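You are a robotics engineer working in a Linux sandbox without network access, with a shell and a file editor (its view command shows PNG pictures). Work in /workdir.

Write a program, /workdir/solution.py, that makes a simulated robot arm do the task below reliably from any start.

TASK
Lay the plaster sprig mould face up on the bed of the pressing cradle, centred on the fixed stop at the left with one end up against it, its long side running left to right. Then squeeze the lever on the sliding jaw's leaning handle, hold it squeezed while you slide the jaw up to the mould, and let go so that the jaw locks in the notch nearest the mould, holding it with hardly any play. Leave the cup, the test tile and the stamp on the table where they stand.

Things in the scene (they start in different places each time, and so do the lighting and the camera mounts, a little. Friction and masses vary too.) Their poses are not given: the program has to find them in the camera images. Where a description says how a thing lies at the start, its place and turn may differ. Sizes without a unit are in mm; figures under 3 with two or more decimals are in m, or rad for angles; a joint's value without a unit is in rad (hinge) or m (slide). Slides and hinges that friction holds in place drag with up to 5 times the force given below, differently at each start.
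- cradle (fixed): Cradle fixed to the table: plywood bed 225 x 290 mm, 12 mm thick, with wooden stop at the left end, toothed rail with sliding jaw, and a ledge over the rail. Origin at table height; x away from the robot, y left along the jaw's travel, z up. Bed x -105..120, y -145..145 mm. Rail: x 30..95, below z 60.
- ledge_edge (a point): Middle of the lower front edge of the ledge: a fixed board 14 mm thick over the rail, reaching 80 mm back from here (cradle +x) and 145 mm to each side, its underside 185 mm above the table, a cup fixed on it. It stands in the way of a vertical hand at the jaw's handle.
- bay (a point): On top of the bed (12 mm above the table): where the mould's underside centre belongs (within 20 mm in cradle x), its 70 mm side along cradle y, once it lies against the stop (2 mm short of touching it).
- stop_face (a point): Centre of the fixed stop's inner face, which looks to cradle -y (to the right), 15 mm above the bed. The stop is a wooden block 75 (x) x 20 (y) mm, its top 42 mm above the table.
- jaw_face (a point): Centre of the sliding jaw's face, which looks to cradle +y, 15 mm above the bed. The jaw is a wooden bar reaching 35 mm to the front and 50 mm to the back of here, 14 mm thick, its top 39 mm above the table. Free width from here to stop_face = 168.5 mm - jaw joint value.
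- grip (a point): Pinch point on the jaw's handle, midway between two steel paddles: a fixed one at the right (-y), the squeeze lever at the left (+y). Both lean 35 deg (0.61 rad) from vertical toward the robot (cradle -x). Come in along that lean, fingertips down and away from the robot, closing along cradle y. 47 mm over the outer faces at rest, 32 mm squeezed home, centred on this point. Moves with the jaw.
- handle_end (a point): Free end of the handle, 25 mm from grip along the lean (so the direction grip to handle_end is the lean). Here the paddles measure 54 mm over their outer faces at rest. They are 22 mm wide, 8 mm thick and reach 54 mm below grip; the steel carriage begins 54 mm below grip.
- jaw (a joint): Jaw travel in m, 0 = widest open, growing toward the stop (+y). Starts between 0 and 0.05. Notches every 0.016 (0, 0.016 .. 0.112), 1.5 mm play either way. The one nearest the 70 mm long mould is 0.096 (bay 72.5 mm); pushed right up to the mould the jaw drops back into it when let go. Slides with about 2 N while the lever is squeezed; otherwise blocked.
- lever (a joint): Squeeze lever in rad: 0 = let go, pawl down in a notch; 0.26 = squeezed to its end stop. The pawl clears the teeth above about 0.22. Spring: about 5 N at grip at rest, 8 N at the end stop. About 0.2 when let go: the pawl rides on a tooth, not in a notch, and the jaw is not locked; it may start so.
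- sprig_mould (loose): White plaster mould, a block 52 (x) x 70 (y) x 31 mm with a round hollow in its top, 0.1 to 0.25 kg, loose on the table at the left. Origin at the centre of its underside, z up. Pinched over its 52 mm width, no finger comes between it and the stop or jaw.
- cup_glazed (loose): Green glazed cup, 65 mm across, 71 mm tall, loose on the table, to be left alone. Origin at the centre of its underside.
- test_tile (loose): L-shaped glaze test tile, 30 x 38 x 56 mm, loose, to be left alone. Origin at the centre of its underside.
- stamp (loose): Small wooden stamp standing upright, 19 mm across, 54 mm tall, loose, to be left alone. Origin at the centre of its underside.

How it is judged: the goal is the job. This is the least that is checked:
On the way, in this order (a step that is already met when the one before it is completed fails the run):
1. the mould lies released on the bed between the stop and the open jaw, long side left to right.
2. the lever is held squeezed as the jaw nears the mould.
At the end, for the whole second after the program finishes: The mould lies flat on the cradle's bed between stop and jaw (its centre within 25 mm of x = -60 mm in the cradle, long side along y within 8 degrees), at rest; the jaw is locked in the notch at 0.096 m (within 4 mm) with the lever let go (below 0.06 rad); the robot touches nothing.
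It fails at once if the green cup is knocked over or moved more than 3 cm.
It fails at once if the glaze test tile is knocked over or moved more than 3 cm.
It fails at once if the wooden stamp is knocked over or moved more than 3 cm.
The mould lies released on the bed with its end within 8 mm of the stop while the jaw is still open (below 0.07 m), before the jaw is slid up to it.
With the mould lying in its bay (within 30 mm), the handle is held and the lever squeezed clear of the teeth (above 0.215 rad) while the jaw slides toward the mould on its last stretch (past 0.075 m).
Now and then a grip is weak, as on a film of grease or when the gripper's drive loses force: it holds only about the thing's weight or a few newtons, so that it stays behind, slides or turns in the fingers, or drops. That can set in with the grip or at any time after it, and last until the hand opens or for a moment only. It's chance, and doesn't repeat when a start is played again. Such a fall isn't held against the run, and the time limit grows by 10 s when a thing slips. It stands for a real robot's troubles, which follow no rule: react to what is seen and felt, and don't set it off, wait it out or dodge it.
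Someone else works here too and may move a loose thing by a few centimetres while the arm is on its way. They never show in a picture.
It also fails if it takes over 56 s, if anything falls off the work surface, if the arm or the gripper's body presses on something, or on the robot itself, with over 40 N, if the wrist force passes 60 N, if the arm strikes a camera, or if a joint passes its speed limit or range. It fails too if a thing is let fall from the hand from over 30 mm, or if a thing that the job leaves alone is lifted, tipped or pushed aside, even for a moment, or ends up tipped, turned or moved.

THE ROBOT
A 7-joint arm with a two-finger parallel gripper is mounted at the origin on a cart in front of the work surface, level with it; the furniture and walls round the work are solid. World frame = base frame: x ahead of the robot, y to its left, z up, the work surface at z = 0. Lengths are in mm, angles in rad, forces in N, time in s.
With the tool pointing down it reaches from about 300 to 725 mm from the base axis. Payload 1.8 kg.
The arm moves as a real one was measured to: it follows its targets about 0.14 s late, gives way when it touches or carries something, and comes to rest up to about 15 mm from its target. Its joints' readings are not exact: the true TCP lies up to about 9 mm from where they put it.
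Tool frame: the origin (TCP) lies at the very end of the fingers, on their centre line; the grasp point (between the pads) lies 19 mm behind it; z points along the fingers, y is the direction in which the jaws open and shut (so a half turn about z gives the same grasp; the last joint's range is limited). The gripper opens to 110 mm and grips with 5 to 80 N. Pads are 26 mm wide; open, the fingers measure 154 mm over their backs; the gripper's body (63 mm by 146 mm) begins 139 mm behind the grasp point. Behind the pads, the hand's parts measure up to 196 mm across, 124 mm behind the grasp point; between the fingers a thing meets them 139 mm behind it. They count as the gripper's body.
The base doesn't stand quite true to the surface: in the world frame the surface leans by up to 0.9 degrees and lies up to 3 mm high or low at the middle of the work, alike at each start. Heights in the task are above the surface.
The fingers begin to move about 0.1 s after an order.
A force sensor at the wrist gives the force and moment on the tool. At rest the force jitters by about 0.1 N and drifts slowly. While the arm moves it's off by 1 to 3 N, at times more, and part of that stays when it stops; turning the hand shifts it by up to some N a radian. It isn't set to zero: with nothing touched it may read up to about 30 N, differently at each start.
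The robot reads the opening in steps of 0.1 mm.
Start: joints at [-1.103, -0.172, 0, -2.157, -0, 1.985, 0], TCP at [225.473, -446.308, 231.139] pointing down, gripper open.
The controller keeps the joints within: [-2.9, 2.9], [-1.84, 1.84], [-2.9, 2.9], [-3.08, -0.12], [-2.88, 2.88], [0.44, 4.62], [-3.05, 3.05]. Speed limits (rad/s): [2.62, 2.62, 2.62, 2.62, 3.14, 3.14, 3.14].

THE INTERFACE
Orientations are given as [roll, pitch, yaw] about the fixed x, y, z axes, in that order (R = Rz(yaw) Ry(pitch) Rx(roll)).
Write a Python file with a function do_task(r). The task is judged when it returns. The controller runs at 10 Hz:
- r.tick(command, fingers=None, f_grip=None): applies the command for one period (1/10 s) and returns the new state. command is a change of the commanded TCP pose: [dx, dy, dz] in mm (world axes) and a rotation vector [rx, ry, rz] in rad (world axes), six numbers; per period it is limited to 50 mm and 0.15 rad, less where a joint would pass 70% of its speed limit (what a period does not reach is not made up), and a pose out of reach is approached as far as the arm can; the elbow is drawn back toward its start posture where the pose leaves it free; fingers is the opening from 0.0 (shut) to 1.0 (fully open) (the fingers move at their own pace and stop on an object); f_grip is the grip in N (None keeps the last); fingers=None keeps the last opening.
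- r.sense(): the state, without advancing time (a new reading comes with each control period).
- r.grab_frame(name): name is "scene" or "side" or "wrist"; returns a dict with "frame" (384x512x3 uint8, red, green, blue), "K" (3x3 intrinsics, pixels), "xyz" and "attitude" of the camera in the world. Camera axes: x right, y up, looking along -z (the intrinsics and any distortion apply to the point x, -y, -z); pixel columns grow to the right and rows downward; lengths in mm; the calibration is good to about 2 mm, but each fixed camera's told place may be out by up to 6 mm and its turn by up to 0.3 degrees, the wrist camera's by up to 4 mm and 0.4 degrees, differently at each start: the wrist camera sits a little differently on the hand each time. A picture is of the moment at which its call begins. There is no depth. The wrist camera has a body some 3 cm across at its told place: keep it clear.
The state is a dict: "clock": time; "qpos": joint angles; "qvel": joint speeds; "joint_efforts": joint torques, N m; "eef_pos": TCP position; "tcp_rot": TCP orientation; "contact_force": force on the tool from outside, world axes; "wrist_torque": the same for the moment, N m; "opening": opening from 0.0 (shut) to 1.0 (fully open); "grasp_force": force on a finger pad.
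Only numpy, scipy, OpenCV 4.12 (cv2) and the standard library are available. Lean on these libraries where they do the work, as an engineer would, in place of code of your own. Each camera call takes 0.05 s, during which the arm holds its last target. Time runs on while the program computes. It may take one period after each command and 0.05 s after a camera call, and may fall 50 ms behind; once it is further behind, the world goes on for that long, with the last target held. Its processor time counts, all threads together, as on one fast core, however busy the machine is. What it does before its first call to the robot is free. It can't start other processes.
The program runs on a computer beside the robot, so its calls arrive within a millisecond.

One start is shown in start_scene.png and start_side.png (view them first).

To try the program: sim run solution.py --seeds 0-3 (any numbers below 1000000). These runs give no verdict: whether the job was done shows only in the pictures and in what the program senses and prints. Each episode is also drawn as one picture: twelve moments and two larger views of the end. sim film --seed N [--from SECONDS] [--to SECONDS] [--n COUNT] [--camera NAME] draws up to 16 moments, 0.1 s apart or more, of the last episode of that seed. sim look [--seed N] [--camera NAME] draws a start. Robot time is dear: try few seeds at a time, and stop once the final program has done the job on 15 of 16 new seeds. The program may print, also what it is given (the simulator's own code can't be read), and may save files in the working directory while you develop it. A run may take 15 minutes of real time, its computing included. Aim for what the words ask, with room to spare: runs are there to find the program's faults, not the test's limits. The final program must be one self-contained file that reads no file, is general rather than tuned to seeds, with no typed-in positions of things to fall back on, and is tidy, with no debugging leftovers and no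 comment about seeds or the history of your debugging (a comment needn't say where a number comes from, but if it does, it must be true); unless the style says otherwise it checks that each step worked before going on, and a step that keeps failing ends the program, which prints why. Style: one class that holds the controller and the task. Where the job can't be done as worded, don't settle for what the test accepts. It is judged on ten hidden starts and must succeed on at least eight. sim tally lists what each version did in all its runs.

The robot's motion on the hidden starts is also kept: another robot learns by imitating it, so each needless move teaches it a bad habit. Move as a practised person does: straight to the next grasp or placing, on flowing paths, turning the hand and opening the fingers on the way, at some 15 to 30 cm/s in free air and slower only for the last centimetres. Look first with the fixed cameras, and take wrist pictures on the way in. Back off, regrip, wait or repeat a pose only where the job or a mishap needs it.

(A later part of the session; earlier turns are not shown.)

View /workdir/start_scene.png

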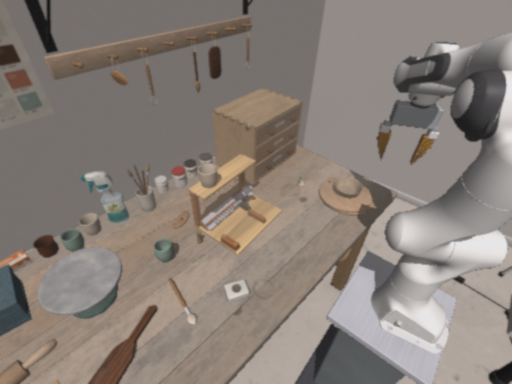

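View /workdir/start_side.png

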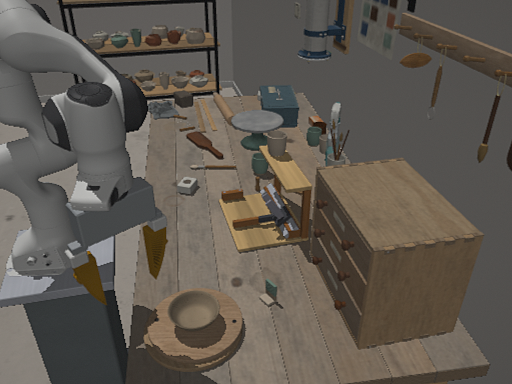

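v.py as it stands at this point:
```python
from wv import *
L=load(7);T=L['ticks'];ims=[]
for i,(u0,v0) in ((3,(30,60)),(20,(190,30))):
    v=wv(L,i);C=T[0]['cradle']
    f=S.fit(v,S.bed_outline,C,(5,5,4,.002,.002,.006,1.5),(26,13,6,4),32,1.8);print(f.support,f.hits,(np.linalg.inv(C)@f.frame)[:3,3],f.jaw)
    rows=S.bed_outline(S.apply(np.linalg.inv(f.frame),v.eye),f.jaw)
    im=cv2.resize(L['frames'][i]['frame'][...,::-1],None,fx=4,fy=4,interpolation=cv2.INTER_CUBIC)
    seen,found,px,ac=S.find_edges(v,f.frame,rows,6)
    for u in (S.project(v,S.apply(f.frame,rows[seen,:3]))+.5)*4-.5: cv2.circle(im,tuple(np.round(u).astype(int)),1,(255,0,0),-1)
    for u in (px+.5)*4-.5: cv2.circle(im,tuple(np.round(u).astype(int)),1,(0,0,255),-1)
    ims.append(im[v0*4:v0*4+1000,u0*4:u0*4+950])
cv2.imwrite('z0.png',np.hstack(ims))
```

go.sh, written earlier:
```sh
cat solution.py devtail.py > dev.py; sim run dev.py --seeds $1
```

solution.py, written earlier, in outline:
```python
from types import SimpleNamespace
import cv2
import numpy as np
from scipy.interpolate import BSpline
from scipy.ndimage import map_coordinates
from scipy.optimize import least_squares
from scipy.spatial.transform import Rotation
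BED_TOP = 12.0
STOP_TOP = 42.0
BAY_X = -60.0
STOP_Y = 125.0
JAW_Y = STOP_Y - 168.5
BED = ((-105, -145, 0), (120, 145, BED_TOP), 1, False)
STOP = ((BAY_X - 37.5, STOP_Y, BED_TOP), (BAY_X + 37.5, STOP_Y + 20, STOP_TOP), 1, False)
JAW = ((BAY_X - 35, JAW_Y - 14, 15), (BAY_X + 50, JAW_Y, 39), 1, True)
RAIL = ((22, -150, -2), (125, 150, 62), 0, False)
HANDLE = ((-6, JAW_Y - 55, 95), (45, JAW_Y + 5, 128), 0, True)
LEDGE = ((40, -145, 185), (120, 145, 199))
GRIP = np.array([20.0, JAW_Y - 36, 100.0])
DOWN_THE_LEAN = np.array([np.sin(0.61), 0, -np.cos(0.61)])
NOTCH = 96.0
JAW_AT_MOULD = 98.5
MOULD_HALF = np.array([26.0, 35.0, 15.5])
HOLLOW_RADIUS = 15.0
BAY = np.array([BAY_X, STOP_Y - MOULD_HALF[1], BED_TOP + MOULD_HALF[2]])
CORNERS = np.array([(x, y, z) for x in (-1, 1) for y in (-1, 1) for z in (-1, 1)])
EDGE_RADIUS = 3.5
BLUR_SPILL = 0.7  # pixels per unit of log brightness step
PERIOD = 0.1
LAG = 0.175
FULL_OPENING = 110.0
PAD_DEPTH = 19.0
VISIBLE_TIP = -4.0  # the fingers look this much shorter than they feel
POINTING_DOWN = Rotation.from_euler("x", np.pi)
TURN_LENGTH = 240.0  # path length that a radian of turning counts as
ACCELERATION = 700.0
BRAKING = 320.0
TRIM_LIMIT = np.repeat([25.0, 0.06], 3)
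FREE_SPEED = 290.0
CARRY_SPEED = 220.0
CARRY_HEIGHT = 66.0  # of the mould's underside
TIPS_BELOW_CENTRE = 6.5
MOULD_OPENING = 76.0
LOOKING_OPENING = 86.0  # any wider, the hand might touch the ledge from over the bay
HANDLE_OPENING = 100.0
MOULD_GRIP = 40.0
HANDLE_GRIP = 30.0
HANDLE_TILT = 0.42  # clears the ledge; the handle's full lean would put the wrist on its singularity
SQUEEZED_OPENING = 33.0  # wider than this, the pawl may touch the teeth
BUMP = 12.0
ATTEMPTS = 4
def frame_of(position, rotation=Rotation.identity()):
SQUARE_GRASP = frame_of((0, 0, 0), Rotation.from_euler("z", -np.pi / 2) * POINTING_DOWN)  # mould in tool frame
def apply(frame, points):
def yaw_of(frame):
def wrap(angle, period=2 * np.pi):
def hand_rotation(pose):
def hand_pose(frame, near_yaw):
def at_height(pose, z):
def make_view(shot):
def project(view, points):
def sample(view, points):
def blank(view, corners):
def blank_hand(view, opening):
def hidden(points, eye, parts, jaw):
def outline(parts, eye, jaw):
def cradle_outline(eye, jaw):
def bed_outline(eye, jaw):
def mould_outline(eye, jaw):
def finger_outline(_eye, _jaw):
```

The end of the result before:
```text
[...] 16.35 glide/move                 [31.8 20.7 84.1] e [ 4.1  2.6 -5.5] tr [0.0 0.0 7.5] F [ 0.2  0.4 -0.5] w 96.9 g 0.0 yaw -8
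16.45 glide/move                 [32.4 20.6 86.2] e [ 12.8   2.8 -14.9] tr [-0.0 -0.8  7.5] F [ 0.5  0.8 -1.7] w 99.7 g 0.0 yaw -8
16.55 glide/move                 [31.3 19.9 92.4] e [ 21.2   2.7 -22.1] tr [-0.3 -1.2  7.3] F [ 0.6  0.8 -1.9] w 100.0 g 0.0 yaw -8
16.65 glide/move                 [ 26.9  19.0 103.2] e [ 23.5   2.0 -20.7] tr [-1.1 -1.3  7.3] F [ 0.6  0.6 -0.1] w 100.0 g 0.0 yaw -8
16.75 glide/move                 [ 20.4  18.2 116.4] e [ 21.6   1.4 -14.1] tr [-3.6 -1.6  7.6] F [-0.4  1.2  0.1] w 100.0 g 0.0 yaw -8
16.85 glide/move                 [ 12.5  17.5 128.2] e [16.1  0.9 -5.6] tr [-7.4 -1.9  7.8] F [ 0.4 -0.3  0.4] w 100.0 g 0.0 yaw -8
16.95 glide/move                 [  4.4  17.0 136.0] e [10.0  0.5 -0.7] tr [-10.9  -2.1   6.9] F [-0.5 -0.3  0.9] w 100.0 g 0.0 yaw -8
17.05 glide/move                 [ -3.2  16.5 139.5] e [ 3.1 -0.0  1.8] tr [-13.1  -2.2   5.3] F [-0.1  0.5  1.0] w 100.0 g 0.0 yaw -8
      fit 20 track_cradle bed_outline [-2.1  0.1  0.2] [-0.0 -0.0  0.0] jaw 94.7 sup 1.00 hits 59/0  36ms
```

```bash
cd /workdir; cat > v.py <<'E'
from solution import *
import pickle,rd,os
np.set_printoptions(precision=0,suppress=True,linewidth=150)
D=[pickle.load(open(f'data/c{k}.pkl','rb')) for k in range(len(os.listdir('data')))]
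for k in (1,2,5):
    L=rd.load(k);D.append({**{f['name']:f for f in L['frames'][:3]},'s':D[0]['s']})
for i,d in enumerate(D):
    class R:
        def sense(s): return d['s']
        def grab_frame(s,n): return d[n]
    m=MouldClamper(R());m.look();vs=m.fixed_views();xs=np.arange(480,760,2.);ys=np.arange(100,470,2.);M=m.mould[:2,3];B=apply(m.cradle,BAY)[:2]
    X,Y=np.meshgrid(xs,ys,indexing='ij');rel=m.in_cradle(np.stack([X,Y,0*X],-1))
    w=np.min([plan_view(vs[0],xs,ys,z) for z in (8,22,36,48)],0)*(rel[...,1]>160);k=np.unravel_index(cv2.blur(w,(3,3)).argmax(),w.shape);st=np.array([xs[k[0]],ys[k[1]]])
    f=np.log(d['scene']['frame']+4.);vs[0].warmth=np.float32(f[...,1]-f[...,0]);w=cv2.blur(plan_view(vs[0],xs,ys,36),(25,25));k=np.unravel_index(w.argmax(),w.shape);cu=np.array([xs[k[0]],ys[k[1]]])
    seg=lambda p:np.linalg.norm(M+np.linspace(0,1,50)[:,None]*(B-M)-p,axis=1).min()
    print(i,'mould',M,'stamp',st,'%.0f path %.0f'%(np.linalg.norm(st-M),seg(st)),'cup',cu,'%.0f path %.0f'%(np.linalg.norm(cu-M),seg(cu)))
E
OMP_NUM_THREADS=1 python3 v.py
```

```text
0 mould [399. 374.] stamp [542. 412.] 148 path 148 cup [658. 340.] 261 path 238
1 mould [518. 249.] stamp [610. 180.] 115 path 97 cup [660. 310.] 154 path 154
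2 mould [386. 352.] stamp [548. 412.] 173 path 173 cup [706. 418.] 327 path 327
3 mould [423. 284.] stamp [552. 412.] 182 path 182 cup [664. 346.] 249 path 219
4 mould [592. 244.] stamp [550. 418.] 179 path 179 cup [692. 312.] 121 path 121
5 mould [459. 247.] stamp [556. 416.] 195 path 195 cup [612. 318.] 169 path 169
6 mould [516. 235.] stamp [544. 412.] 179 path 179 cup [704. 350.] 221 path 221
7 mould [575. 316.] stamp [546. 418.] 106 path 106 cup [672. 322.] 98 path 98
8 mould [463. 324.] stamp [552. 412.] 125 path 125 cup [662. 360.] 203 path 201
9 mould [416. 384.] stamp [542. 416.] 130 path 130 cup [710. 324.] 300 path 272
10 mould [509. 260.] stamp [554. 412.] 158 path 158 cup [628. 310.] 129 path 129
11 mould [407. 435.] stamp [534. 412.] 129 path 126 cup [654. 312.] 276 path 242
12 mould [406. 382.] stamp [758. 214.] 390 path 339 cup [672. 352.] 267 path 263
13 mould [566. 319.] stamp [552. 412.] 94 path 94 cup [680. 372.] 126 path 126
14 mould [372. 332.] stamp [550. 414.] 196 path 196 cup [682. 366.] 312 path 309
15 mould [451. 329.] stamp [550. 418.] 134 path 134 cup [682. 320.] 232 path 226
16 mould [390. 203.] stamp [556. 410.] 266 path 265 cup [674. 346.] 318 path 278
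```

```bash
cd /workdir && cat -n solution.py
```

```bash
cd /workdir && sim tally; cat ed.py go.sh summ.py; ls
```

```text
     1	"""Lays the sprig mould in the pressing cradle and locks the sliding jaw against it.
     2	
     3	Things are found by fitting box models to edges in "warmth", log(red / blue), which shadows
     4	hardly change.  Lengths are in mm, angles in rad, forces in N.  A hand pose is the vector
     5	[x, y, z, yaw, tilt about world x, tilt about world y]; with no tilt the fingers point down.
     6	"""
     7	from types import SimpleNamespace
     8	
     9	import cv2
    10	import numpy as np
    11	from scipy.interpolate import BSpline
    12	from scipy.ndimage import map_coordinates
    13	from scipy.optimize import least_squares
    14	from scipy.spatial.transform import Rotation
    15	
    16	cv2.setNumThreads(1)
    17	
    18	# The cradle in its own frame.  A part is (low corner, high corner, contrast, slides with the jaw);
    19	# contrast is 1 if it is warmer than its surroundings, -1 if colder, 0 if it only hides others.
    20	BED_TOP = 12.0
    21	STOP_TOP = 42.0
    22	BAY_X = -60.0
    23	STOP_Y = 125.0
    24	JAW_Y = STOP_Y - 168.5
    25	BED = ((-105, -145, 0), (120, 145, BED_TOP), 1, False)
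    26	STOP = ((BAY_X - 37.5, STOP_Y, BED_TOP), (BAY_X + 37.5, STOP_Y + 20, STOP_TOP), 1, False)
    27	JAW = ((BAY_X - 35, JAW_Y - 14, 15), (BAY_X + 50, JAW_Y, 39), 1, True)
    28	RAIL = ((22, -150, -2), (125, 150, 62), 0, False)
    29	HANDLE = ((-6, JAW_Y - 55, 95), (45, JAW_Y + 5, 128), 0, True)
    30	LEDGE = ((40, -145, 185), (120, 145, 199))
    31	GRIP = np.array([20.0, JAW_Y - 36, 100.0])
    32	DOWN_THE_LEAN = np.array([np.sin(0.61), 0, -np.cos(0.61)])
    33	NOTCH = 96.0
    34	JAW_AT_MOULD = 98.5
    35	
    36	# The mould, about its centre.
    37	MOULD_HALF = np.array([26.0, 35.0, 15.5])
    38	HOLLOW_RADIUS = 15.0
    39	BAY = np.array([BAY_X, STOP_Y - MOULD_HALF[1], BED_TOP + MOULD_HALF[2]])
    40	CORNERS = np.array([(x, y, z) for x in (-1, 1) for y in (-1, 1) for z in (-1, 1)])
    41	
    42	EDGE_RADIUS = 3.5
    43	BLUR_SPILL = 0.7  # pixels per unit of log brightness step
    44	
    45	# The robot.
    46	PERIOD = 0.1
    47	LAG = 0.175
    48	FULL_OPENING = 110.0
    49	PAD_DEPTH = 19.0
    50	VISIBLE_TIP = -4.0  # the fingers look this much shorter than they feel
    51	POINTING_DOWN = Rotation.from_euler("x", np.pi)
    52	TURN_LENGTH = 240.0  # path length that a radian of turning counts as
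    53	ACCELERATION = 700.0
    54	BRAKING = 320.0
    55	TRIM_LIMIT = np.repeat([25.0, 0.06], 3)
    56	
    57	# The job.
    58	FREE_SPEED = 290.0
    59	CARRY_SPEED = 220.0
    60	CARRY_HEIGHT = 66.0  # of the mould's underside
    61	TIPS_BELOW_CENTRE = 6.5
    62	MOULD_OPENING = 76.0
    63	LOOKING_OPENING = 86.0  # any wider, the hand might touch the ledge from over the bay
    64	HANDLE_OPENING = 100.0
    65	MOULD_GRIP = 40.0
    66	HANDLE_GRIP = 30.0
    67	HANDLE_TILT = 0.42  # clears the ledge; the handle's full lean would put the wrist on its singularity
    68	SQUEEZED_OPENING = 33.0  # wider than this, the pawl may touch the teeth
    69	BUMP = 12.0
    70	ATTEMPTS = 4
    71	
    72	
    73	# ---------------------------------------------------------------------------------- geometry
    74	
    75	def frame_of(position, rotation=Rotation.identity()):
    76	    frame = np.eye(4)
    77	    frame[:3, :3] = rotation.as_matrix()
    78	    frame[:3, 3] = position
    79	    return frame
    80	
    81	
    82	SQUARE_GRASP = frame_of((0, 0, 0), Rotation.from_euler("z", -np.pi / 2) * POINTING_DOWN)  # mould in tool frame
    83	
    84	
    85	def apply(frame, points):
    86	    return np.asarray(points, float) @ frame[:3, :3].T + frame[:3, 3]
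    87	
    88	
    89	def yaw_of(frame):
    90	    return np.arctan2(frame[1, 0], frame[0, 0])
    91	
    92	
    93	def wrap(angle, period=2 * np.pi):
    94	    return (angle + period / 2) % period - period / 2
    95	
    96	
    97	def hand_rotation(pose):
    98	    return Rotation.from_rotvec([pose[4], pose[5], 0]) * Rotation.from_euler("z", pose[3]) * POINTING_DOWN
    99	
   100	
   101	def hand_pose(frame, near_yaw):
   102	    """The hand pose of a tool frame, its yaw within half a turn of near_yaw."""
   103	    tilt = Rotation.align_vectors([frame[:3, 2]], [[0, 0, -1]])[0]
   104	    yaw = yaw_of(tilt.inv().as_matrix() @ frame[:3, :3])
   105	    return np.r_[frame[:3, 3], near_yaw + wrap(yaw - near_yaw), tilt.as_rotvec()[:2]]
   106	
   107	
   108	def at_height(pose, z):
   109	    return np.r_[pose[:2], z, pose[3:]]
   110	
   111	
   112	# ------------------------------------------------------------------------------------ vision
   113	
   114	def make_view(shot):
   115	    red, green, blue = cv2.split(cv2.GaussianBlur(np.log(shot["frame"] + np.float32(4)), (0, 0), 0.7))
   116	    camera = frame_of(shot["xyz"], Rotation.from_euler("xyz", shot["attitude"]) * POINTING_DOWN)
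   117	    return SimpleNamespace(warmth=red - blue, brightness=green, K=np.asarray(shot["K"]),
   118	                           eye=camera[:3, 3], from_world=np.linalg.inv(camera), tool=None)
   119	
   120	
   121	def project(view, points):
   122	    rays = apply(view.from_world, points) @ view.K.T
   123	    return rays[..., :2] / np.maximum(rays[..., 2:], 1.0)
   124	
   125	
   126	def sample(view, points):
   127	    """Warmth at a 2-D array of world points; NaN where the picture doesn't show them."""
   128	    pixels = project(view, points).astype(np.float32)
   129	    return cv2.remap(view.warmth, pixels, None, cv2.INTER_LINEAR, borderValue=np.nan)
   130	
   131	
   132	def blank(view, corners):
   133	    """Removes from the view what a convex body covers."""
   134	    hull = cv2.convexHull(project(view, corners).round().astype(np.int32))
   135	    cv2.fillConvexPoly(view.warmth, hull, np.nan)
   136	
   137	
   138	def blank_hand(view, opening):
   139	    sections = ((-3, 14, 2), (-34, 14.5, 18), (-69, 15, 35), (-129, 15, 38))  # z, half width, thickness
   140	    for side in (-1, 1):
   141	        blank(view, apply(view.tool, [(x * width, side * (opening / 2 + y), z) for z, width, thickness in sections
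   142	                                      for x in (-1, 1) for y in (-1, thickness)]))
   143	        blank(view, apply(view.tool, CORNERS * (18, 23, 18) + (0, side * (opening / 2 + 23), -147)))
   144	    view.warmth[int(project(view, apply(view.tool, (32, 0, -178)))[1]):] = np.nan
   145	
   146	
   147	def hidden(points, eye, parts, jaw):
   148	    """Which points lie behind one of the parts, seen from the eye."""
   149	    result = np.zeros(len(points), bool)
   150	    rays = eye - points + 1e-9
   151	    for low, high, _, slides in parts:
   152	        box = np.array([low, high], float) + (0, jaw * slides, 0)
   153	        cuts = (box[:, None] - points) / rays
   154	        result |= np.maximum(cuts.min(0).max(1), 0.003) < np.minimum(cuts.max(0).min(1), 1)
   155	    return result
   156	
   157	
   158	def outline(parts, eye, jaw):
   159	    """Visible silhouette of rounded boxes, as rows of point, outward normal, contrast, slides."""
   160	    rows = []
   161	    for index, (low, high, contrast, slides) in enumerate(parts):
   162	        if not contrast:
   163	            continue
   164	        half = np.subtract(high, low) / 2 - EDGE_RADIUS
   165	        centre = np.add(high, low) / 2 + (0, jaw * slides, 0)
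   166	        edges = []
   167	        for axis, along in enumerate(np.eye(3)):
   168	            steps = np.linspace(-1, 1, int(np.clip(half[axis] / 2, 2, 24)) + 2)[1:-1]
   169	            for signs in ((1, 1), (1, -1), (-1, 1), (-1, -1)):
   170	                out = np.array(signs[:axis] + (0,) + signs[axis:])
   171	                middle = centre + out * half
   172	                if np.count_nonzero(out * (eye - middle) > 0) != 1:
   173	                    continue
   174	                normal = np.cross(along, eye - middle)
   175	                normal *= np.sign(normal @ out) / np.linalg.norm(normal)
   176	                points = middle + EDGE_RADIUS * normal + np.outer(steps * half[axis], along)
   177	                edges.append(np.c_[points, np.tile([*normal, contrast, slides], (len(steps), 1))])
   178	        edges = np.vstack(edges)
   179	        rows.append(edges[~hidden(edges[:, :3] + (0, 0, 1), eye, parts[:index] + parts[index + 1:], jaw)])
   180	    return np.vstack(rows)
   181	
   182	
   183	def cradle_outline(eye, jaw):
   184	    return outline([BED, STOP, JAW, RAIL, HANDLE, (*LEDGE, 1, False)], eye, jaw)
   185	
   186	
   187	def bed_outline(eye, jaw):
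   188	    """The cradle without the ledge, which from close by is easily confused with the rail below it."""
   189	    return outline([BED, STOP, JAW, RAIL, HANDLE, (*LEDGE, 0, False)], eye, jaw)
   190	
   191	
   192	def mould_outline(eye, jaw):
   193	    """The mould's silhouette and the rim of its hollow."""
   194	    angles = np.linspace(0, 2 * np.pi, 24, endpoint=False)
   195	    out = np.c_[np.cos(angles), np.sin(angles), 0 * angles]
   196	    rim = np.c_[HOLLOW_RADIUS * out + (0, 0, MOULD_HALF[2]), out, np.tile([1, 0], (len(out), 1))]
   197	    return np.vstack([outline([(-MOULD_HALF, MOULD_HALF, -1, False)], eye, jaw), rim])
   198	
   199	
   200	def finger_outline(_eye, _jaw):
   201	    """Tip, back and inner edge of both fully open fingers, in the tool frame."""
   202	    rows, half = [], FULL_OPENING / 2
   203	    for side in (-1, 1):
   204	        rows += [(x, half * side, VISIBLE_TIP, 0, -side, 0, 1, 0) for x in np.linspace(-8, 8, 12)]
   205	        rows += [(12.5, (half + 0.55 * up) * side, VISIBLE_TIP - up, 1, 0, 0, 1, 0) for up in np.linspace(6, 18, 8)]
   206	        rows += [(-12.5, half * side, VISIBLE_TIP - up, 0, -side, 0, 1, 0) for up in np.linspace(10, 40, 8)]
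   207	    return np.array(rows)
   208	
   209	
   210	def find_edges(view, frame, rows, reach):
   211	    """Searches across each outline sample for a step in warmth of the expected sign.
   212	
   213	    Returns which samples are in view, which found an edge, the edges' pixels and image normals.
   214	    """
   215	    points, normals = apply(frame, rows[:, :3]), rows[:, 3:6] @ frame[:3, :3].T
   216	    step = 0.5 * np.median(np.linalg.norm(points - view.eye, axis=1)) / view.K[0, 0]
   217	    count = int(reach / step) + 5
   218	    offsets = np.arange(-count, count + 1) * step
   219	    profile = sample(view, points[:, None] + offsets[:, None] * normals[:, None])
   220	    fall = (profile[:, :-4] - profile[:, 4:]) * rows[:, 6:7]
   221	    before, peak, after, offsets = fall[:, :-2], fall[:, 1:-1], fall[:, 2:], offsets[3:-3]
   222	    seen = np.isfinite((before + after)[:, len(offsets) // 2])
   223	    is_step = (peak > 0.025) & (peak >= before) & (peak > after)
   224	    score = np.where(is_step, np.tanh(peak / 0.1), 0) * np.exp(-(offsets / offsets[-1]) ** 2)
   225	    found = seen & is_step.any(1)
   226	    best = np.flatnonzero(found), score[found].argmax(1)
   227	    shift = offsets[best[1]] + 0.5 * step * (before - after)[best] / (before + after - 2 * peak)[best]
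   228	    edges = points[found] + shift[:, None] * normals[found]
   229	    pixels = project(view, edges)
   230	    across = project(view, edges + normals[found]) - pixels
   231	    across /= np.linalg.norm(across, axis=1, keepdims=True)
   232	    # Blur lets the brighter side's colour spill over the edge: take that back.
   233	    inner, outer = (map_coordinates(view.brightness, (pixels + k * across).T[::-1], order=1, mode="nearest")
   234	                    for k in (-2, 2))
   235	    return seen, found, pixels - BLUR_SPILL * (inner - outer)[:, None] * across, across
   236	
   237	
   238	def fit(view, model, frame, spread, reaches, jaw=0.0, near=1.2):
   239	    """Moves a model so that its outline lies on the edges in a picture, searching less far each round.
   240	
   241	    spread is the guess's expected error along and about the model's axes, and in the jaw.
   242	    In the result, hits counts the outline samples within near pixels of an edge,
   243	    and support is their share of those in view.
   244	    """
   245	    def moved(change):
   246	        return frame @ frame_of(change[:3], Rotation.from_rotvec(change[3:6]))
   247	
   248	    def misses(change):
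   249	        model_pixels = project(view, apply(moved(change), points + change[6] * slides))
   250	        return ((model_pixels - pixels) * across).sum(1)
   251	
   252	    def residuals(scaled):
   253	        """Cauchy loss on the edges, plain squares on the departure from the guess."""
   254	        miss = misses(scaled * spread)
   255	        return np.r_[np.sign(miss) * np.sqrt(np.log1p((miss / tolerance) ** 2)) * tolerance, scaled]
   256	
   257	    change = np.zeros(7)
   258	    for reach in reaches:
   259	        current = moved(change)
   260	        rows = model(apply(np.linalg.inv(current), view.eye), jaw + change[6])
   261	        seen, found, pixels, across = find_edges(view, current, rows, reach)
   262	        slides = np.outer(rows[found, 7], (0, 1, 0))
   263	        points = rows[found, :3] - change[6] * slides
   264	        tolerance = max(0.7, reach / 5)
   265	        change = least_squares(residuals, change / spread, method="lm", xtol=3e-3, ftol=3e-3, max_nfev=60).x * spread
   266	    hits = np.abs(misses(change)) < near
   267	    return SimpleNamespace(frame=moved(change), jaw=jaw + change[6], hits=hits.sum(),
   268	                           support=hits.sum() / max(seen.sum(), 1))
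   269	
   270	
   271	def plan_view(view, xs, ys, z):
   272	    """Warmth on a level grid, relative to its median; 0 where it isn't shown."""
   273	    warmth = sample(view, np.stack(np.broadcast_arrays(xs[:, None], ys, z), axis=-1))
   274	    shown = np.isfinite(warmth)
   275	    return np.where(shown, warmth - np.median(warmth[shown]), 0) if shown.any() else np.zeros_like(warmth)
   276	
   277	
   278	def contrast_template(inside, around):
   279	    return (inside / inside.sum() - around / around.sum()).astype(np.float32)
   280	
   281	
   282	def turned_grid(count, cell, yaw, shift=(0, 0)):
   283	    """Coordinates of a template's cells in the frame of a thing turned by yaw."""
   284	    cells = np.arange(-count, count + 1) * cell
   285	    u, v = cells[:, None] - shift[0], cells - shift[1]
   286	    return u * np.cos(yaw) + v * np.sin(yaw), v * np.cos(yaw) - u * np.sin(yaw)
   287	
   288	
   289	def best_frames(scores, xs, ys, z, yaws, count, spacing):
   290	    """Frames at the highest peaks of scores[yaw, x, y], more than spacing cells apart."""
   291	    scores, frames = np.array(scores), []
   292	    for _ in range(count):
   293	        turn, row, column = np.unravel_index(scores.argmax(), scores.shape)
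   294	        frames.append(frame_of((xs[row], ys[column], z), Rotation.from_euler("z", yaws[turn])))
   295	        scores[:, max(row - spacing, 0):row + spacing + 1, max(column - spacing, 0):column + spacing + 1] = -1
   296	    return frames
< truncated lines 297-557 >
   558	                return
   559	
   560	    # ---- the mould
   561	
   562	    def placing_yaw(self, yaw):
   563	        return yaw_of(self.cradle) + np.copysign(np.pi / 2, yaw - yaw_of(self.cradle))
   564	
   565	    def choose_grasp_yaw(self):
   566	        """Of the two ways round to take the mould, the one with less turning within the wrist's range."""
   567	        along = yaw_of(self.mould) + np.pi / 2
   568	        bearing = np.arctan2(self.mould[1, 3], self.mould[0, 3])
   569	        yaws = [yaw for yaw in along + np.pi * np.arange(-2, 2) if abs(yaw - bearing) < 2.6]
   570	        return min(yaws, key=lambda yaw: abs(self.placing_yaw(yaw) - yaw) + 0.25 * abs(yaw - self.reference[3]))
   571	
   572	    def grasp_pose(self, near_yaw, back=0.0):
   573	        """The hand astride the mould's width, or some way back from there; tilted if the mould leans."""
   574	        pose = hand_pose(self.mould @ np.linalg.inv(SQUARE_GRASP), near_yaw)
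   575	        pose[3] = near_yaw + wrap(pose[3] - near_yaw, np.pi)
   576	        lean = np.linalg.norm(pose[4:])
   577	        pose[4:] *= min(1, 0.4 / lean) if lean > 0.1 else 0
   578	        pose[:3] += hand_rotation(pose).apply([0, 0, TIPS_BELOW_CENTRE - back])
   579	        return pose
   580	
   581	    def pick_mould(self):
   582	        start, yaw = self.reference, self.choose_grasp_yaw()
   583	        here, there = self.tips, self.in_cradle(self.mould[:3, 3])
   584	        detour, above = [], max(here[2] - there[2], 75)
   585	        if here[1] < BED[0][1] and there[1] > BED[1][1]:
   586	            share = (100 - here[1]) / (there[1] - here[1])
   587	            past_ledge = apply(self.cradle, (min(here[0] + share * (there[0] - here[0]), -120), 100, 195))
   588	            detour, above = [np.r_[past_ledge, start[3] + 0.85 * (yaw - start[3]), 0, 0]], 160
   589	
   590	        def route():
   591	            return detour + [self.grasp_pose(yaw, back) for back in (above, 50, 0)]
   592	
   593	        seen, free = False, self.force
   594	        moves = self.glide(route, FREE_SPEED, lambda left: None if left > 70 else MOULD_OPENING)
   595	        for count, left in enumerate(moves):
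   596	            if np.linalg.norm(self.force - free) > BUMP:
   597	                return "the hand ran into something on its way to the mould"
   598	            if left > 35:
   599	                free += 0.4 * (self.force - free)
   600	            if 25 < left < 220 and count % 2 == 0:
   601	                seen = self.track_mould(self.wrist_view())
   602	            elif detour and count % 3 == 0 and -110 < self.tips[1] < 30:
   603	                self.track_cradle(self.wrist_view(), whole=True)
   604	            if left < 35 and not seen:
   605	                return "the wrist camera doesn't show the mould"
   606	        self.settle(4)
   607	        self.close_fingers(MOULD_GRIP)
   608	        if abs(self.opening - 2 * MOULD_HALF[0]) > 5:
   609	            return f"the fingers closed to {self.opening:.0f} mm, not on the mould's width"
   610	        taken = np.linalg.inv(self.tool) @ self.mould
   611	        pitch = np.arcsin(taken[0, 2]) if np.any(self.reference[4:]) else 0.0
   612	        self.in_hand = frame_of(taken[:3, 3] * (1, 0, 1), Rotation.from_euler("y", -pitch)) @ SQUARE_GRASP
   613	        return None
   614	
   615	    def placing_pose(self, yaw, offset):
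   616	        """The hand pose that holds the mould level at an offset from its bay."""
   617	        way_round = Rotation.from_euler("z", np.pi * (yaw > yaw_of(self.cradle)))
   618	        return hand_pose(self.cradle @ frame_of(BAY + offset, way_round) @ np.linalg.inv(self.in_hand), yaw)
   619	
   620	    def held_offset(self):
   621	        """Where the held mould is from its bay, along the cradle's axes."""
   622	        return self.in_cradle(apply(self.tool, self.in_hand[:3, 3])) - BAY
   623	
   624	    def mould_is_lost(self):
   625	        if self.opening < 2 * MOULD_HALF[0] - 6 or self.in_hand[2, 3] > MOULD_HALF[2]:
   626	            self.mould, self.in_hand = self.tool @ self.in_hand, None
   627	        return self.in_hand is None
   628	
   629	    def carry_mould(self):
   630	        """Lifts the mould over the stop and lowers it to just short of the stop and the bed."""
   631	        start, yaw = self.reference, self.placing_yaw(self.reference[3])
   632	
   633	        def route():
   634	            past_stop = self.placing_pose(yaw, (0, -14, CARRY_HEIGHT - BED_TOP))
   635	            high = past_stop[2]
   636	            return [at_height(start, max(high - 25, start[2])), at_height(start, high + 4),
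   637	                    at_height(past_stop, high + 4), at_height(past_stop, high - 22), self.placing_pose(yaw, (0, -7, 7))]
   638	
   639	        free = self.force
   640	        for count, left in enumerate(self.glide(route, CARRY_SPEED)):
   641	            if self.mould_is_lost():
   642	                return "the mould slipped out of the fingers"
   643	            if left > 45:
   644	                free = self.force
   645	            elif np.linalg.norm(self.force - free) > BUMP and self.held_offset()[2] > 12:
   646	                return "the mould ran into something on its way down"
   647	            if count % 3 == 2 and left > 15:
   648	                view = self.wrist_view()
   649	                self.track_mould_in_hand(view)
   650	                if left < 170:
   651	                    self.track_cradle(view)
   652	        return self.seat_mould(free)
   653	
   654	    def seat_mould(self, free):
   655	        """Slips the mould into the corner of stop and bed by feel, and lets go of it there."""
   656	        at_stop = on_bed = False
   657	        for _ in range(14):
   658	            if self.mould_is_lost():
   659	                return "the mould slipped out of the fingers"
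   660	            aside, beyond, _ = self.held_offset()
   661	            _, backward, upward = (self.force - free) * (1, -1, 1)
   662	            at_stop |= beyond > 4 or backward > 2.5 + 0.7 * max(upward, 0) * (beyond < -2)
   663	            on_bed |= upward > 3.0 + 0.5 * max(backward, 0)
   664	            if at_stop and on_bed:
   665	                break
   666	            self.nudge([np.clip(-0.25 * aside, -1.5, 1.5), 3.0 * (not at_stop), -2.5 * (not on_bed)])
   667	        if not on_bed:
   668	            return "the mould didn't come down on the bed"
   669	        self.mould, self.in_hand = self.tool @ self.in_hand, None
   670	        self.ease_off()
   671	        for _ in range(2):
   672	            self.nudge([0, 0, 0], MOULD_OPENING - 6)
   673	        return None
   674	
   675	    def bay_fault(self, slack):
   676	        """What is wrong with how the mould lies in the cradle, if anything."""
   677	        lying = np.linalg.inv(self.cradle) @ self.mould
   678	        offset, skew = lying[:3, 3] - BAY, np.degrees(wrap(yaw_of(lying), np.pi))
   679	        if np.any(np.abs(offset - (0, 1.5, 0)) > np.array([12, 6.5, 10]) + slack) or abs(skew) > 5 + slack / 2:
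   680	            return "the mould lies {:.0f}, {:.0f}, {:.0f} mm and {:.0f} degrees off its bay".format(*offset, skew)
   681	        return None
   682	
   683	    def regain_mould(self):
   684	        """After a mishap: gets the hand clear and finds the mould again."""
   685	        if self.in_hand is not None:
   686	            self.ease_off()
   687	            return None
   688	        if self.speed < 120:
   689	            self.ease_off()
   690	        self.speed = 0.0
   691	        last = self.in_cradle(self.mould[:3, 3])
   692	        centre = apply(self.cradle, (last[0], last[1], MOULD_HALF[2] + BED_TOP / 2))
   693	        for height in (90, 170):
   694	            self.move([at_height(self.reference, max(self.reference[2], height))], FREE_SPEED, LOOKING_OPENING)
   695	            for _ in range(4):
   696	                if self.opening < LOOKING_OPENING - 5:
   697	                    self.step(self.reference)
   698	            view = self.wrist_view()
   699	            if self.find_mould(view, centre, 130, 2) or self.find_leaning_mould(view, centre, 130):
   700	                return None
   701	            if any(self.find_mould(view, centre, 240, 3) for view in self.fixed_views()):
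   702	                return None
   703	        return "the mould is not to be seen lying face up"
   704	
   705	    # ---- the jaw
   706	
   707	    def handle_pose(self, back=0.0):
   708	        """The hand on the handle's lean, some way back from the grip."""
   709	        point = apply(self.cradle, GRIP + (0, self.jaw, 0) + (PAD_DEPTH - back) * DOWN_THE_LEAN)
   710	        return np.r_[point, yaw_of(self.cradle), -HANDLE_TILT * self.cradle[:2, 1]]
   711	
   712	    def line_up_with_handle(self):
   713	        """Rises from the mould, checking how it lies, and swings round to come in along the lean."""
   714	        start = self.reference
   715	
   716	        def route():
   717	            lined_up = self.handle_pose(100)
   718	            return [at_height(start, start[2] + 55), at_height(start, lined_up[2] - 20), lined_up,
   719	                    self.handle_pose(45), self.handle_pose()]
   720	
   721	        checked, free = False, self.force
   722	        for count, left in enumerate(self.glide(route, FREE_SPEED, lambda left: HANDLE_OPENING if left < 170 else None)):
   723	            risen = self.state["eef_pos"][2] - start[2]
   724	            if (not checked and risen > 20) or (30 < left < 230 and count % 3 == 0):
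   725	                view = self.wrist_view()
   726	                seen = left > 100 and self.track_mould(view)
   727	                sharp = self.track_cradle(view) and not checked
   728	                fault = seen and self.bay_fault(0 if sharp else 6)
   729	                if fault:
   730	                    return fault
   731	                checked |= seen
   732	            if not checked and left < 200:
   733	                return "the mould is not to be seen in its bay"
   734	            if left > 55:
   735	                free = self.force
   736	            elif np.linalg.norm(self.force - free) > BUMP:
   737	                self.ease_off()
   738	                self.move([self.handle_pose(70)], CARRY_SPEED)
   739	                break
   740	        return None
   741	
   742	    def take_handle(self):
   743	        """Closes the fingers on the handle, first coming in along the lean if they aren't there yet."""
   744	        if np.linalg.norm(self.handle_pose()[:3] - self.reference[:3]) > 4:
   745	            self.track_cradle(self.wrist_view())
   746	            free = self.force
   747	            for _ in self.glide(lambda: [self.handle_pose()], CARRY_SPEED, lambda left: HANDLE_OPENING):
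   748	                if np.linalg.norm(self.force - free) > BUMP:
   749	                    self.ease_off()
   750	                    self.move([self.handle_pose(70)], CARRY_SPEED)
   751	                    return "the fingers ran into the handle"
   752	        self.settle(4)
   753	        self.close_fingers(HANDLE_GRIP)
   754	        if abs(self.opening - 30) > SQUEEZED_OPENING - 30:
   755	            self.let_go_of_handle()
   756	            return "the lever wasn't squeezed home"
   757	        return None
   758	
   759	    def slide_jaw(self):
   760	        """Slides the jaw, ever slower, until it comes to a stand against the mould."""
   761	        free, travels, stride = self.force, [], 0.0
   762	        for _ in range(40):
   763	            self.jaw = self.tips[1] - GRIP[1]
   764	            travels.append(self.jaw)
   765	            if self.opening > SQUEEZED_OPENING:
   766	                return "the lever slipped"
   767	            if self.jaw > NOTCH - 3 and len(travels) > 3 and self.jaw - travels[-3] < 0.5:
   768	                return None
   769	            if np.linalg.norm(self.force - free) > 30 or self.jaw > JAW_AT_MOULD + 7:
   770	                break
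   771	            stride = min(stride + 6, np.clip(0.22 * (JAW_AT_MOULD - self.jaw), 2.5, 16))
   772	            self.nudge([0, stride, 0])
   773	        return f"the jaw stopped at {self.jaw:.0f} mm, not at the mould"
   774	
   775	    def let_go_of_handle(self):
   776	        """Opens the fingers gradually; tells whether the lever followed them, its pawl down in a notch."""
   777	        self.ease_off()
   778	        followed = False
   779	        for opening in (38, 44, 50, HANDLE_OPENING, HANDLE_OPENING):
   780	            self.nudge([0, 0, 0], opening)
   781	            followed |= self.opening > 40 and self.state["grasp_force"] > 0.5
   782	        return followed
   783	
   784	    def lock_jaw(self):
   785	        fault = self.take_handle()
   786	        if fault:
   787	            return fault
   788	        fault = self.slide_jaw()
   789	        in_notch = self.let_go_of_handle()
   790	        if fault or not in_notch:
   791	            return fault or "the pawl didn't drop into a notch"
   792	        self.jaw = NOTCH
   793	        self.move([self.handle_pose(65)], CARRY_SPEED)
   794	        notch = apply(self.cradle, (0, NOTCH, 0))
   795	        if self.track_cradle(self.wrist_view()):
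   796	            short = self.in_cradle(notch)[1] - self.jaw
   797	            if abs(short) > 8:
   798	                return f"the jaw is locked {short:.0f} mm short of its notch"
   799	        return None
   800	
   801	    # ---- the job
   802	
   803	    def look(self):
   804	        self.calibrate_wrist_camera()
   805	        views = self.fixed_views()
   806	        if not self.find_cradle(views):
   807	            return "the cradle is not to be seen"
   808	        left_of_cradle = apply(self.cradle, (BAY_X, 300, MOULD_HALF[2]))
   809	        if not any(self.find_mould(view, left_of_cradle, 280, 3) for view in views):
   810	            return "the mould is not to be seen"
   811	        return None
   812	
   813	    def lay_mould(self):
   814	        return (self.in_hand is None and self.pick_mould()) or self.carry_mould() or self.line_up_with_handle()
   815	
   816	    def persist(self, step, recover=lambda: None):
   817	        """Tries a step until it works, can't be recovered from, or has failed too often."""
   818	        for attempt in range(1, ATTEMPTS + 1):
   819	            fault = step()
   820	            if not fault or attempt == ATTEMPTS:
   821	                return fault
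   822	            print(f"Trying again: {fault}.")
   823	            fault = recover()
   824	            if fault:
   825	                return fault
   826	
   827	    def run(self):
   828	        fault = self.persist(self.look) or self.persist(self.lay_mould, self.regain_mould) or self.persist(self.lock_jaw)
   829	        print(f"Giving up: {fault}." if fault else "The mould is clamped.")
   830	
   831	
   832	def do_task(r):
   833	    MouldClamper(r).run()
```

```text
version 1, cap.py: 2 runs, on seeds 0-1; peak wrist force 0 N, highest fall 0 mm, largest shift of a thing to be left alone 0 mm
version 2, survey.py: 2 runs, on seeds 5,11; peak wrist force 5 N, highest fall 0 mm, largest shift of a thing to be left alone 0 mm
version 3, survey.py: 2 runs, on seeds 11,13; peak wrist force 2 N, highest fall 0 mm, largest shift of a thing to be left alone 0 mm
version 4, dev.py: 1 runs, on seeds 0; peak wrist force 16 N, highest fall 0 mm, largest shift of a thing to be left alone 0 mm
version 5, dev.py: 3 runs, on seeds 1-3; peak wrist force 15 N, highest fall 0 mm, largest shift of a thing to be left alone 0 mm
version 6, dev.py: 4 runs, on seeds 11-14; peak wrist force 14 N, highest fall 0 mm, largest shift of a thing to be left alone 0 mm
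version 7, cap.py: 10 runs, on seeds 14-23; peak wrist force 0 N, highest fall 0 mm, largest shift of a thing to be left alone 0 mm
version 8, dev.py: 1 runs, on seeds 15; peak wrist force 12 N, highest fall 1 mm, largest shift of a thing to be left alone 0 mm
version 9, dev.py: 1 runs, on seeds 16; peak wrist force 11 N, highest fall 4 mm, largest shift of a thing to be left alone 22 mm
version 10, dev.py: 1 runs, on seeds 15; peak wrist force 13 N, highest fall 0 mm, largest shift of a thing to be left alone 0 mm
The program as it stands hasn't run.
class Ed:
    def __enter__(s): s.s=open('/workdir/solution.py').read();return s
    def __exit__(s,t,*a):
        if t is None: open('/workdir/solution.py','w').write(s.s)
    def rep(s,a,b):
        assert s.s.count(a)==1,(s.s.count(a),a);s.s=s.s.replace(a,b)
    def between(s,a,b,new):
        i=s.s.index(a);j=s.s.index(b,i) if b else len(s.s);s.s=s.s[:i]+new+s.s[j:]
cat solution.py devtail.py > dev.py; sim run dev.py --seeds $1
import sys,rd,numpy as np,cv2,solution as S
from scipy.spatial.transform import Rotation as Rot
ims=[]
for k in range(int(sys.argv[1]),int(sys.argv[2])+1):
    L=rd.load(k);T=L['ticks'];F=L['fits']
    def ic(C,M): G=np.linalg.inv(C)@M;return np.r_[G[:3,3],np.degrees(S.wrap(S.yaw_of(G),np.pi))]
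    sl=[t for t in T if 'slide' in t['who']];se=[t for t in T if 'seat' in t['who']];lg=[t for t in T if 'let_go' in t['who']]
    C0=T[0]['cradle'];print('r%d cradle'%k,C0[:2,3],'%.0f'%np.degrees(S.yaw_of(C0)),'mould',ic(C0,T[0]['mould']),'sup %.2f %.2f'%(F[0]['support'],F[1]['support']),'cpu %.0f'%max(sum(f['dt'] for f in F if f['tick']==i)*1e3 for i in range(1,len(T))),end=' ')
    pk=[t for t in T if 'close_fingers/pick' in t['who']]
    if pk: print('grasp err',pk[0]['eef_pos']-pk[0]['ref'][:3],end=' ')
    if sl:
        t=sl[0];print('\n     bay',ic(t['cradle'],t['mould'])-np.r_[S.BAY,0],'seat ticks',len(se),'handle err',S.apply(np.linalg.inv(t['cradle']),t['eef_pos'])-[30.9,-79.5+[x for x in T if 'take_handle' in x['who']][0]['jaw'],84.4],'jaw stop %.1f final %.1f'%(sl[-1]['jaw'],F[-1]['jaw']),'g',np.array([t['grasp_force'] for t in lg[-3:-1]]),'wmax %.1f'%max(t['opening']*110 for t in sl),'q6max %.2f'%max(t['qpos'][5] for t in T))
    f=L['frames'][-1];v=S.make_view(f);t=T[0];M=np.linalg.inv(v.from_world)@t['mount'];sh=M[:3,:3]@t['mount_error'];v.from_world=v.from_world@S.frame_of(sh)
    a=cv2.resize(f['frame'][130:370,150:370,::-1],None,fx=2.2,fy=2.2,interpolation=cv2.INTER_CUBIC)
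    for p in ((7.4,-46+F[-1]['jaw'],117.5),(5.8,-91.3+F[-1]['jaw'],120)):
        cv2.circle(a,tuple(((S.project(v,S.apply(F[-1]['frame'],p))-(150,130)+.5)*2.2).astype(int)),2,(0,0,255),-1)
    cv2.putText(a,'r%d'%k,(5,20),0,.7,(255,0,0),2);ims.append(a)
ims+=[ims[0]*0]*(-len(ims)%4);cv2.imwrite('z0.png',np.vstack([np.hstack(ims[i:i+4]) for i in range(0,len(ims),4)]))
cap.py
data
dev.py
devtail.py
ed.py
go.sh
iksim.py
inj.sh
inject.py
kin.py
off.py
pics
prep.py
rd.py
runs
solution.py
start_scene.png
start_side.png
summ.py
survey.py
sweep.py
u.py
v.py
vis.py
wv.py
z0.png
z1.png
```

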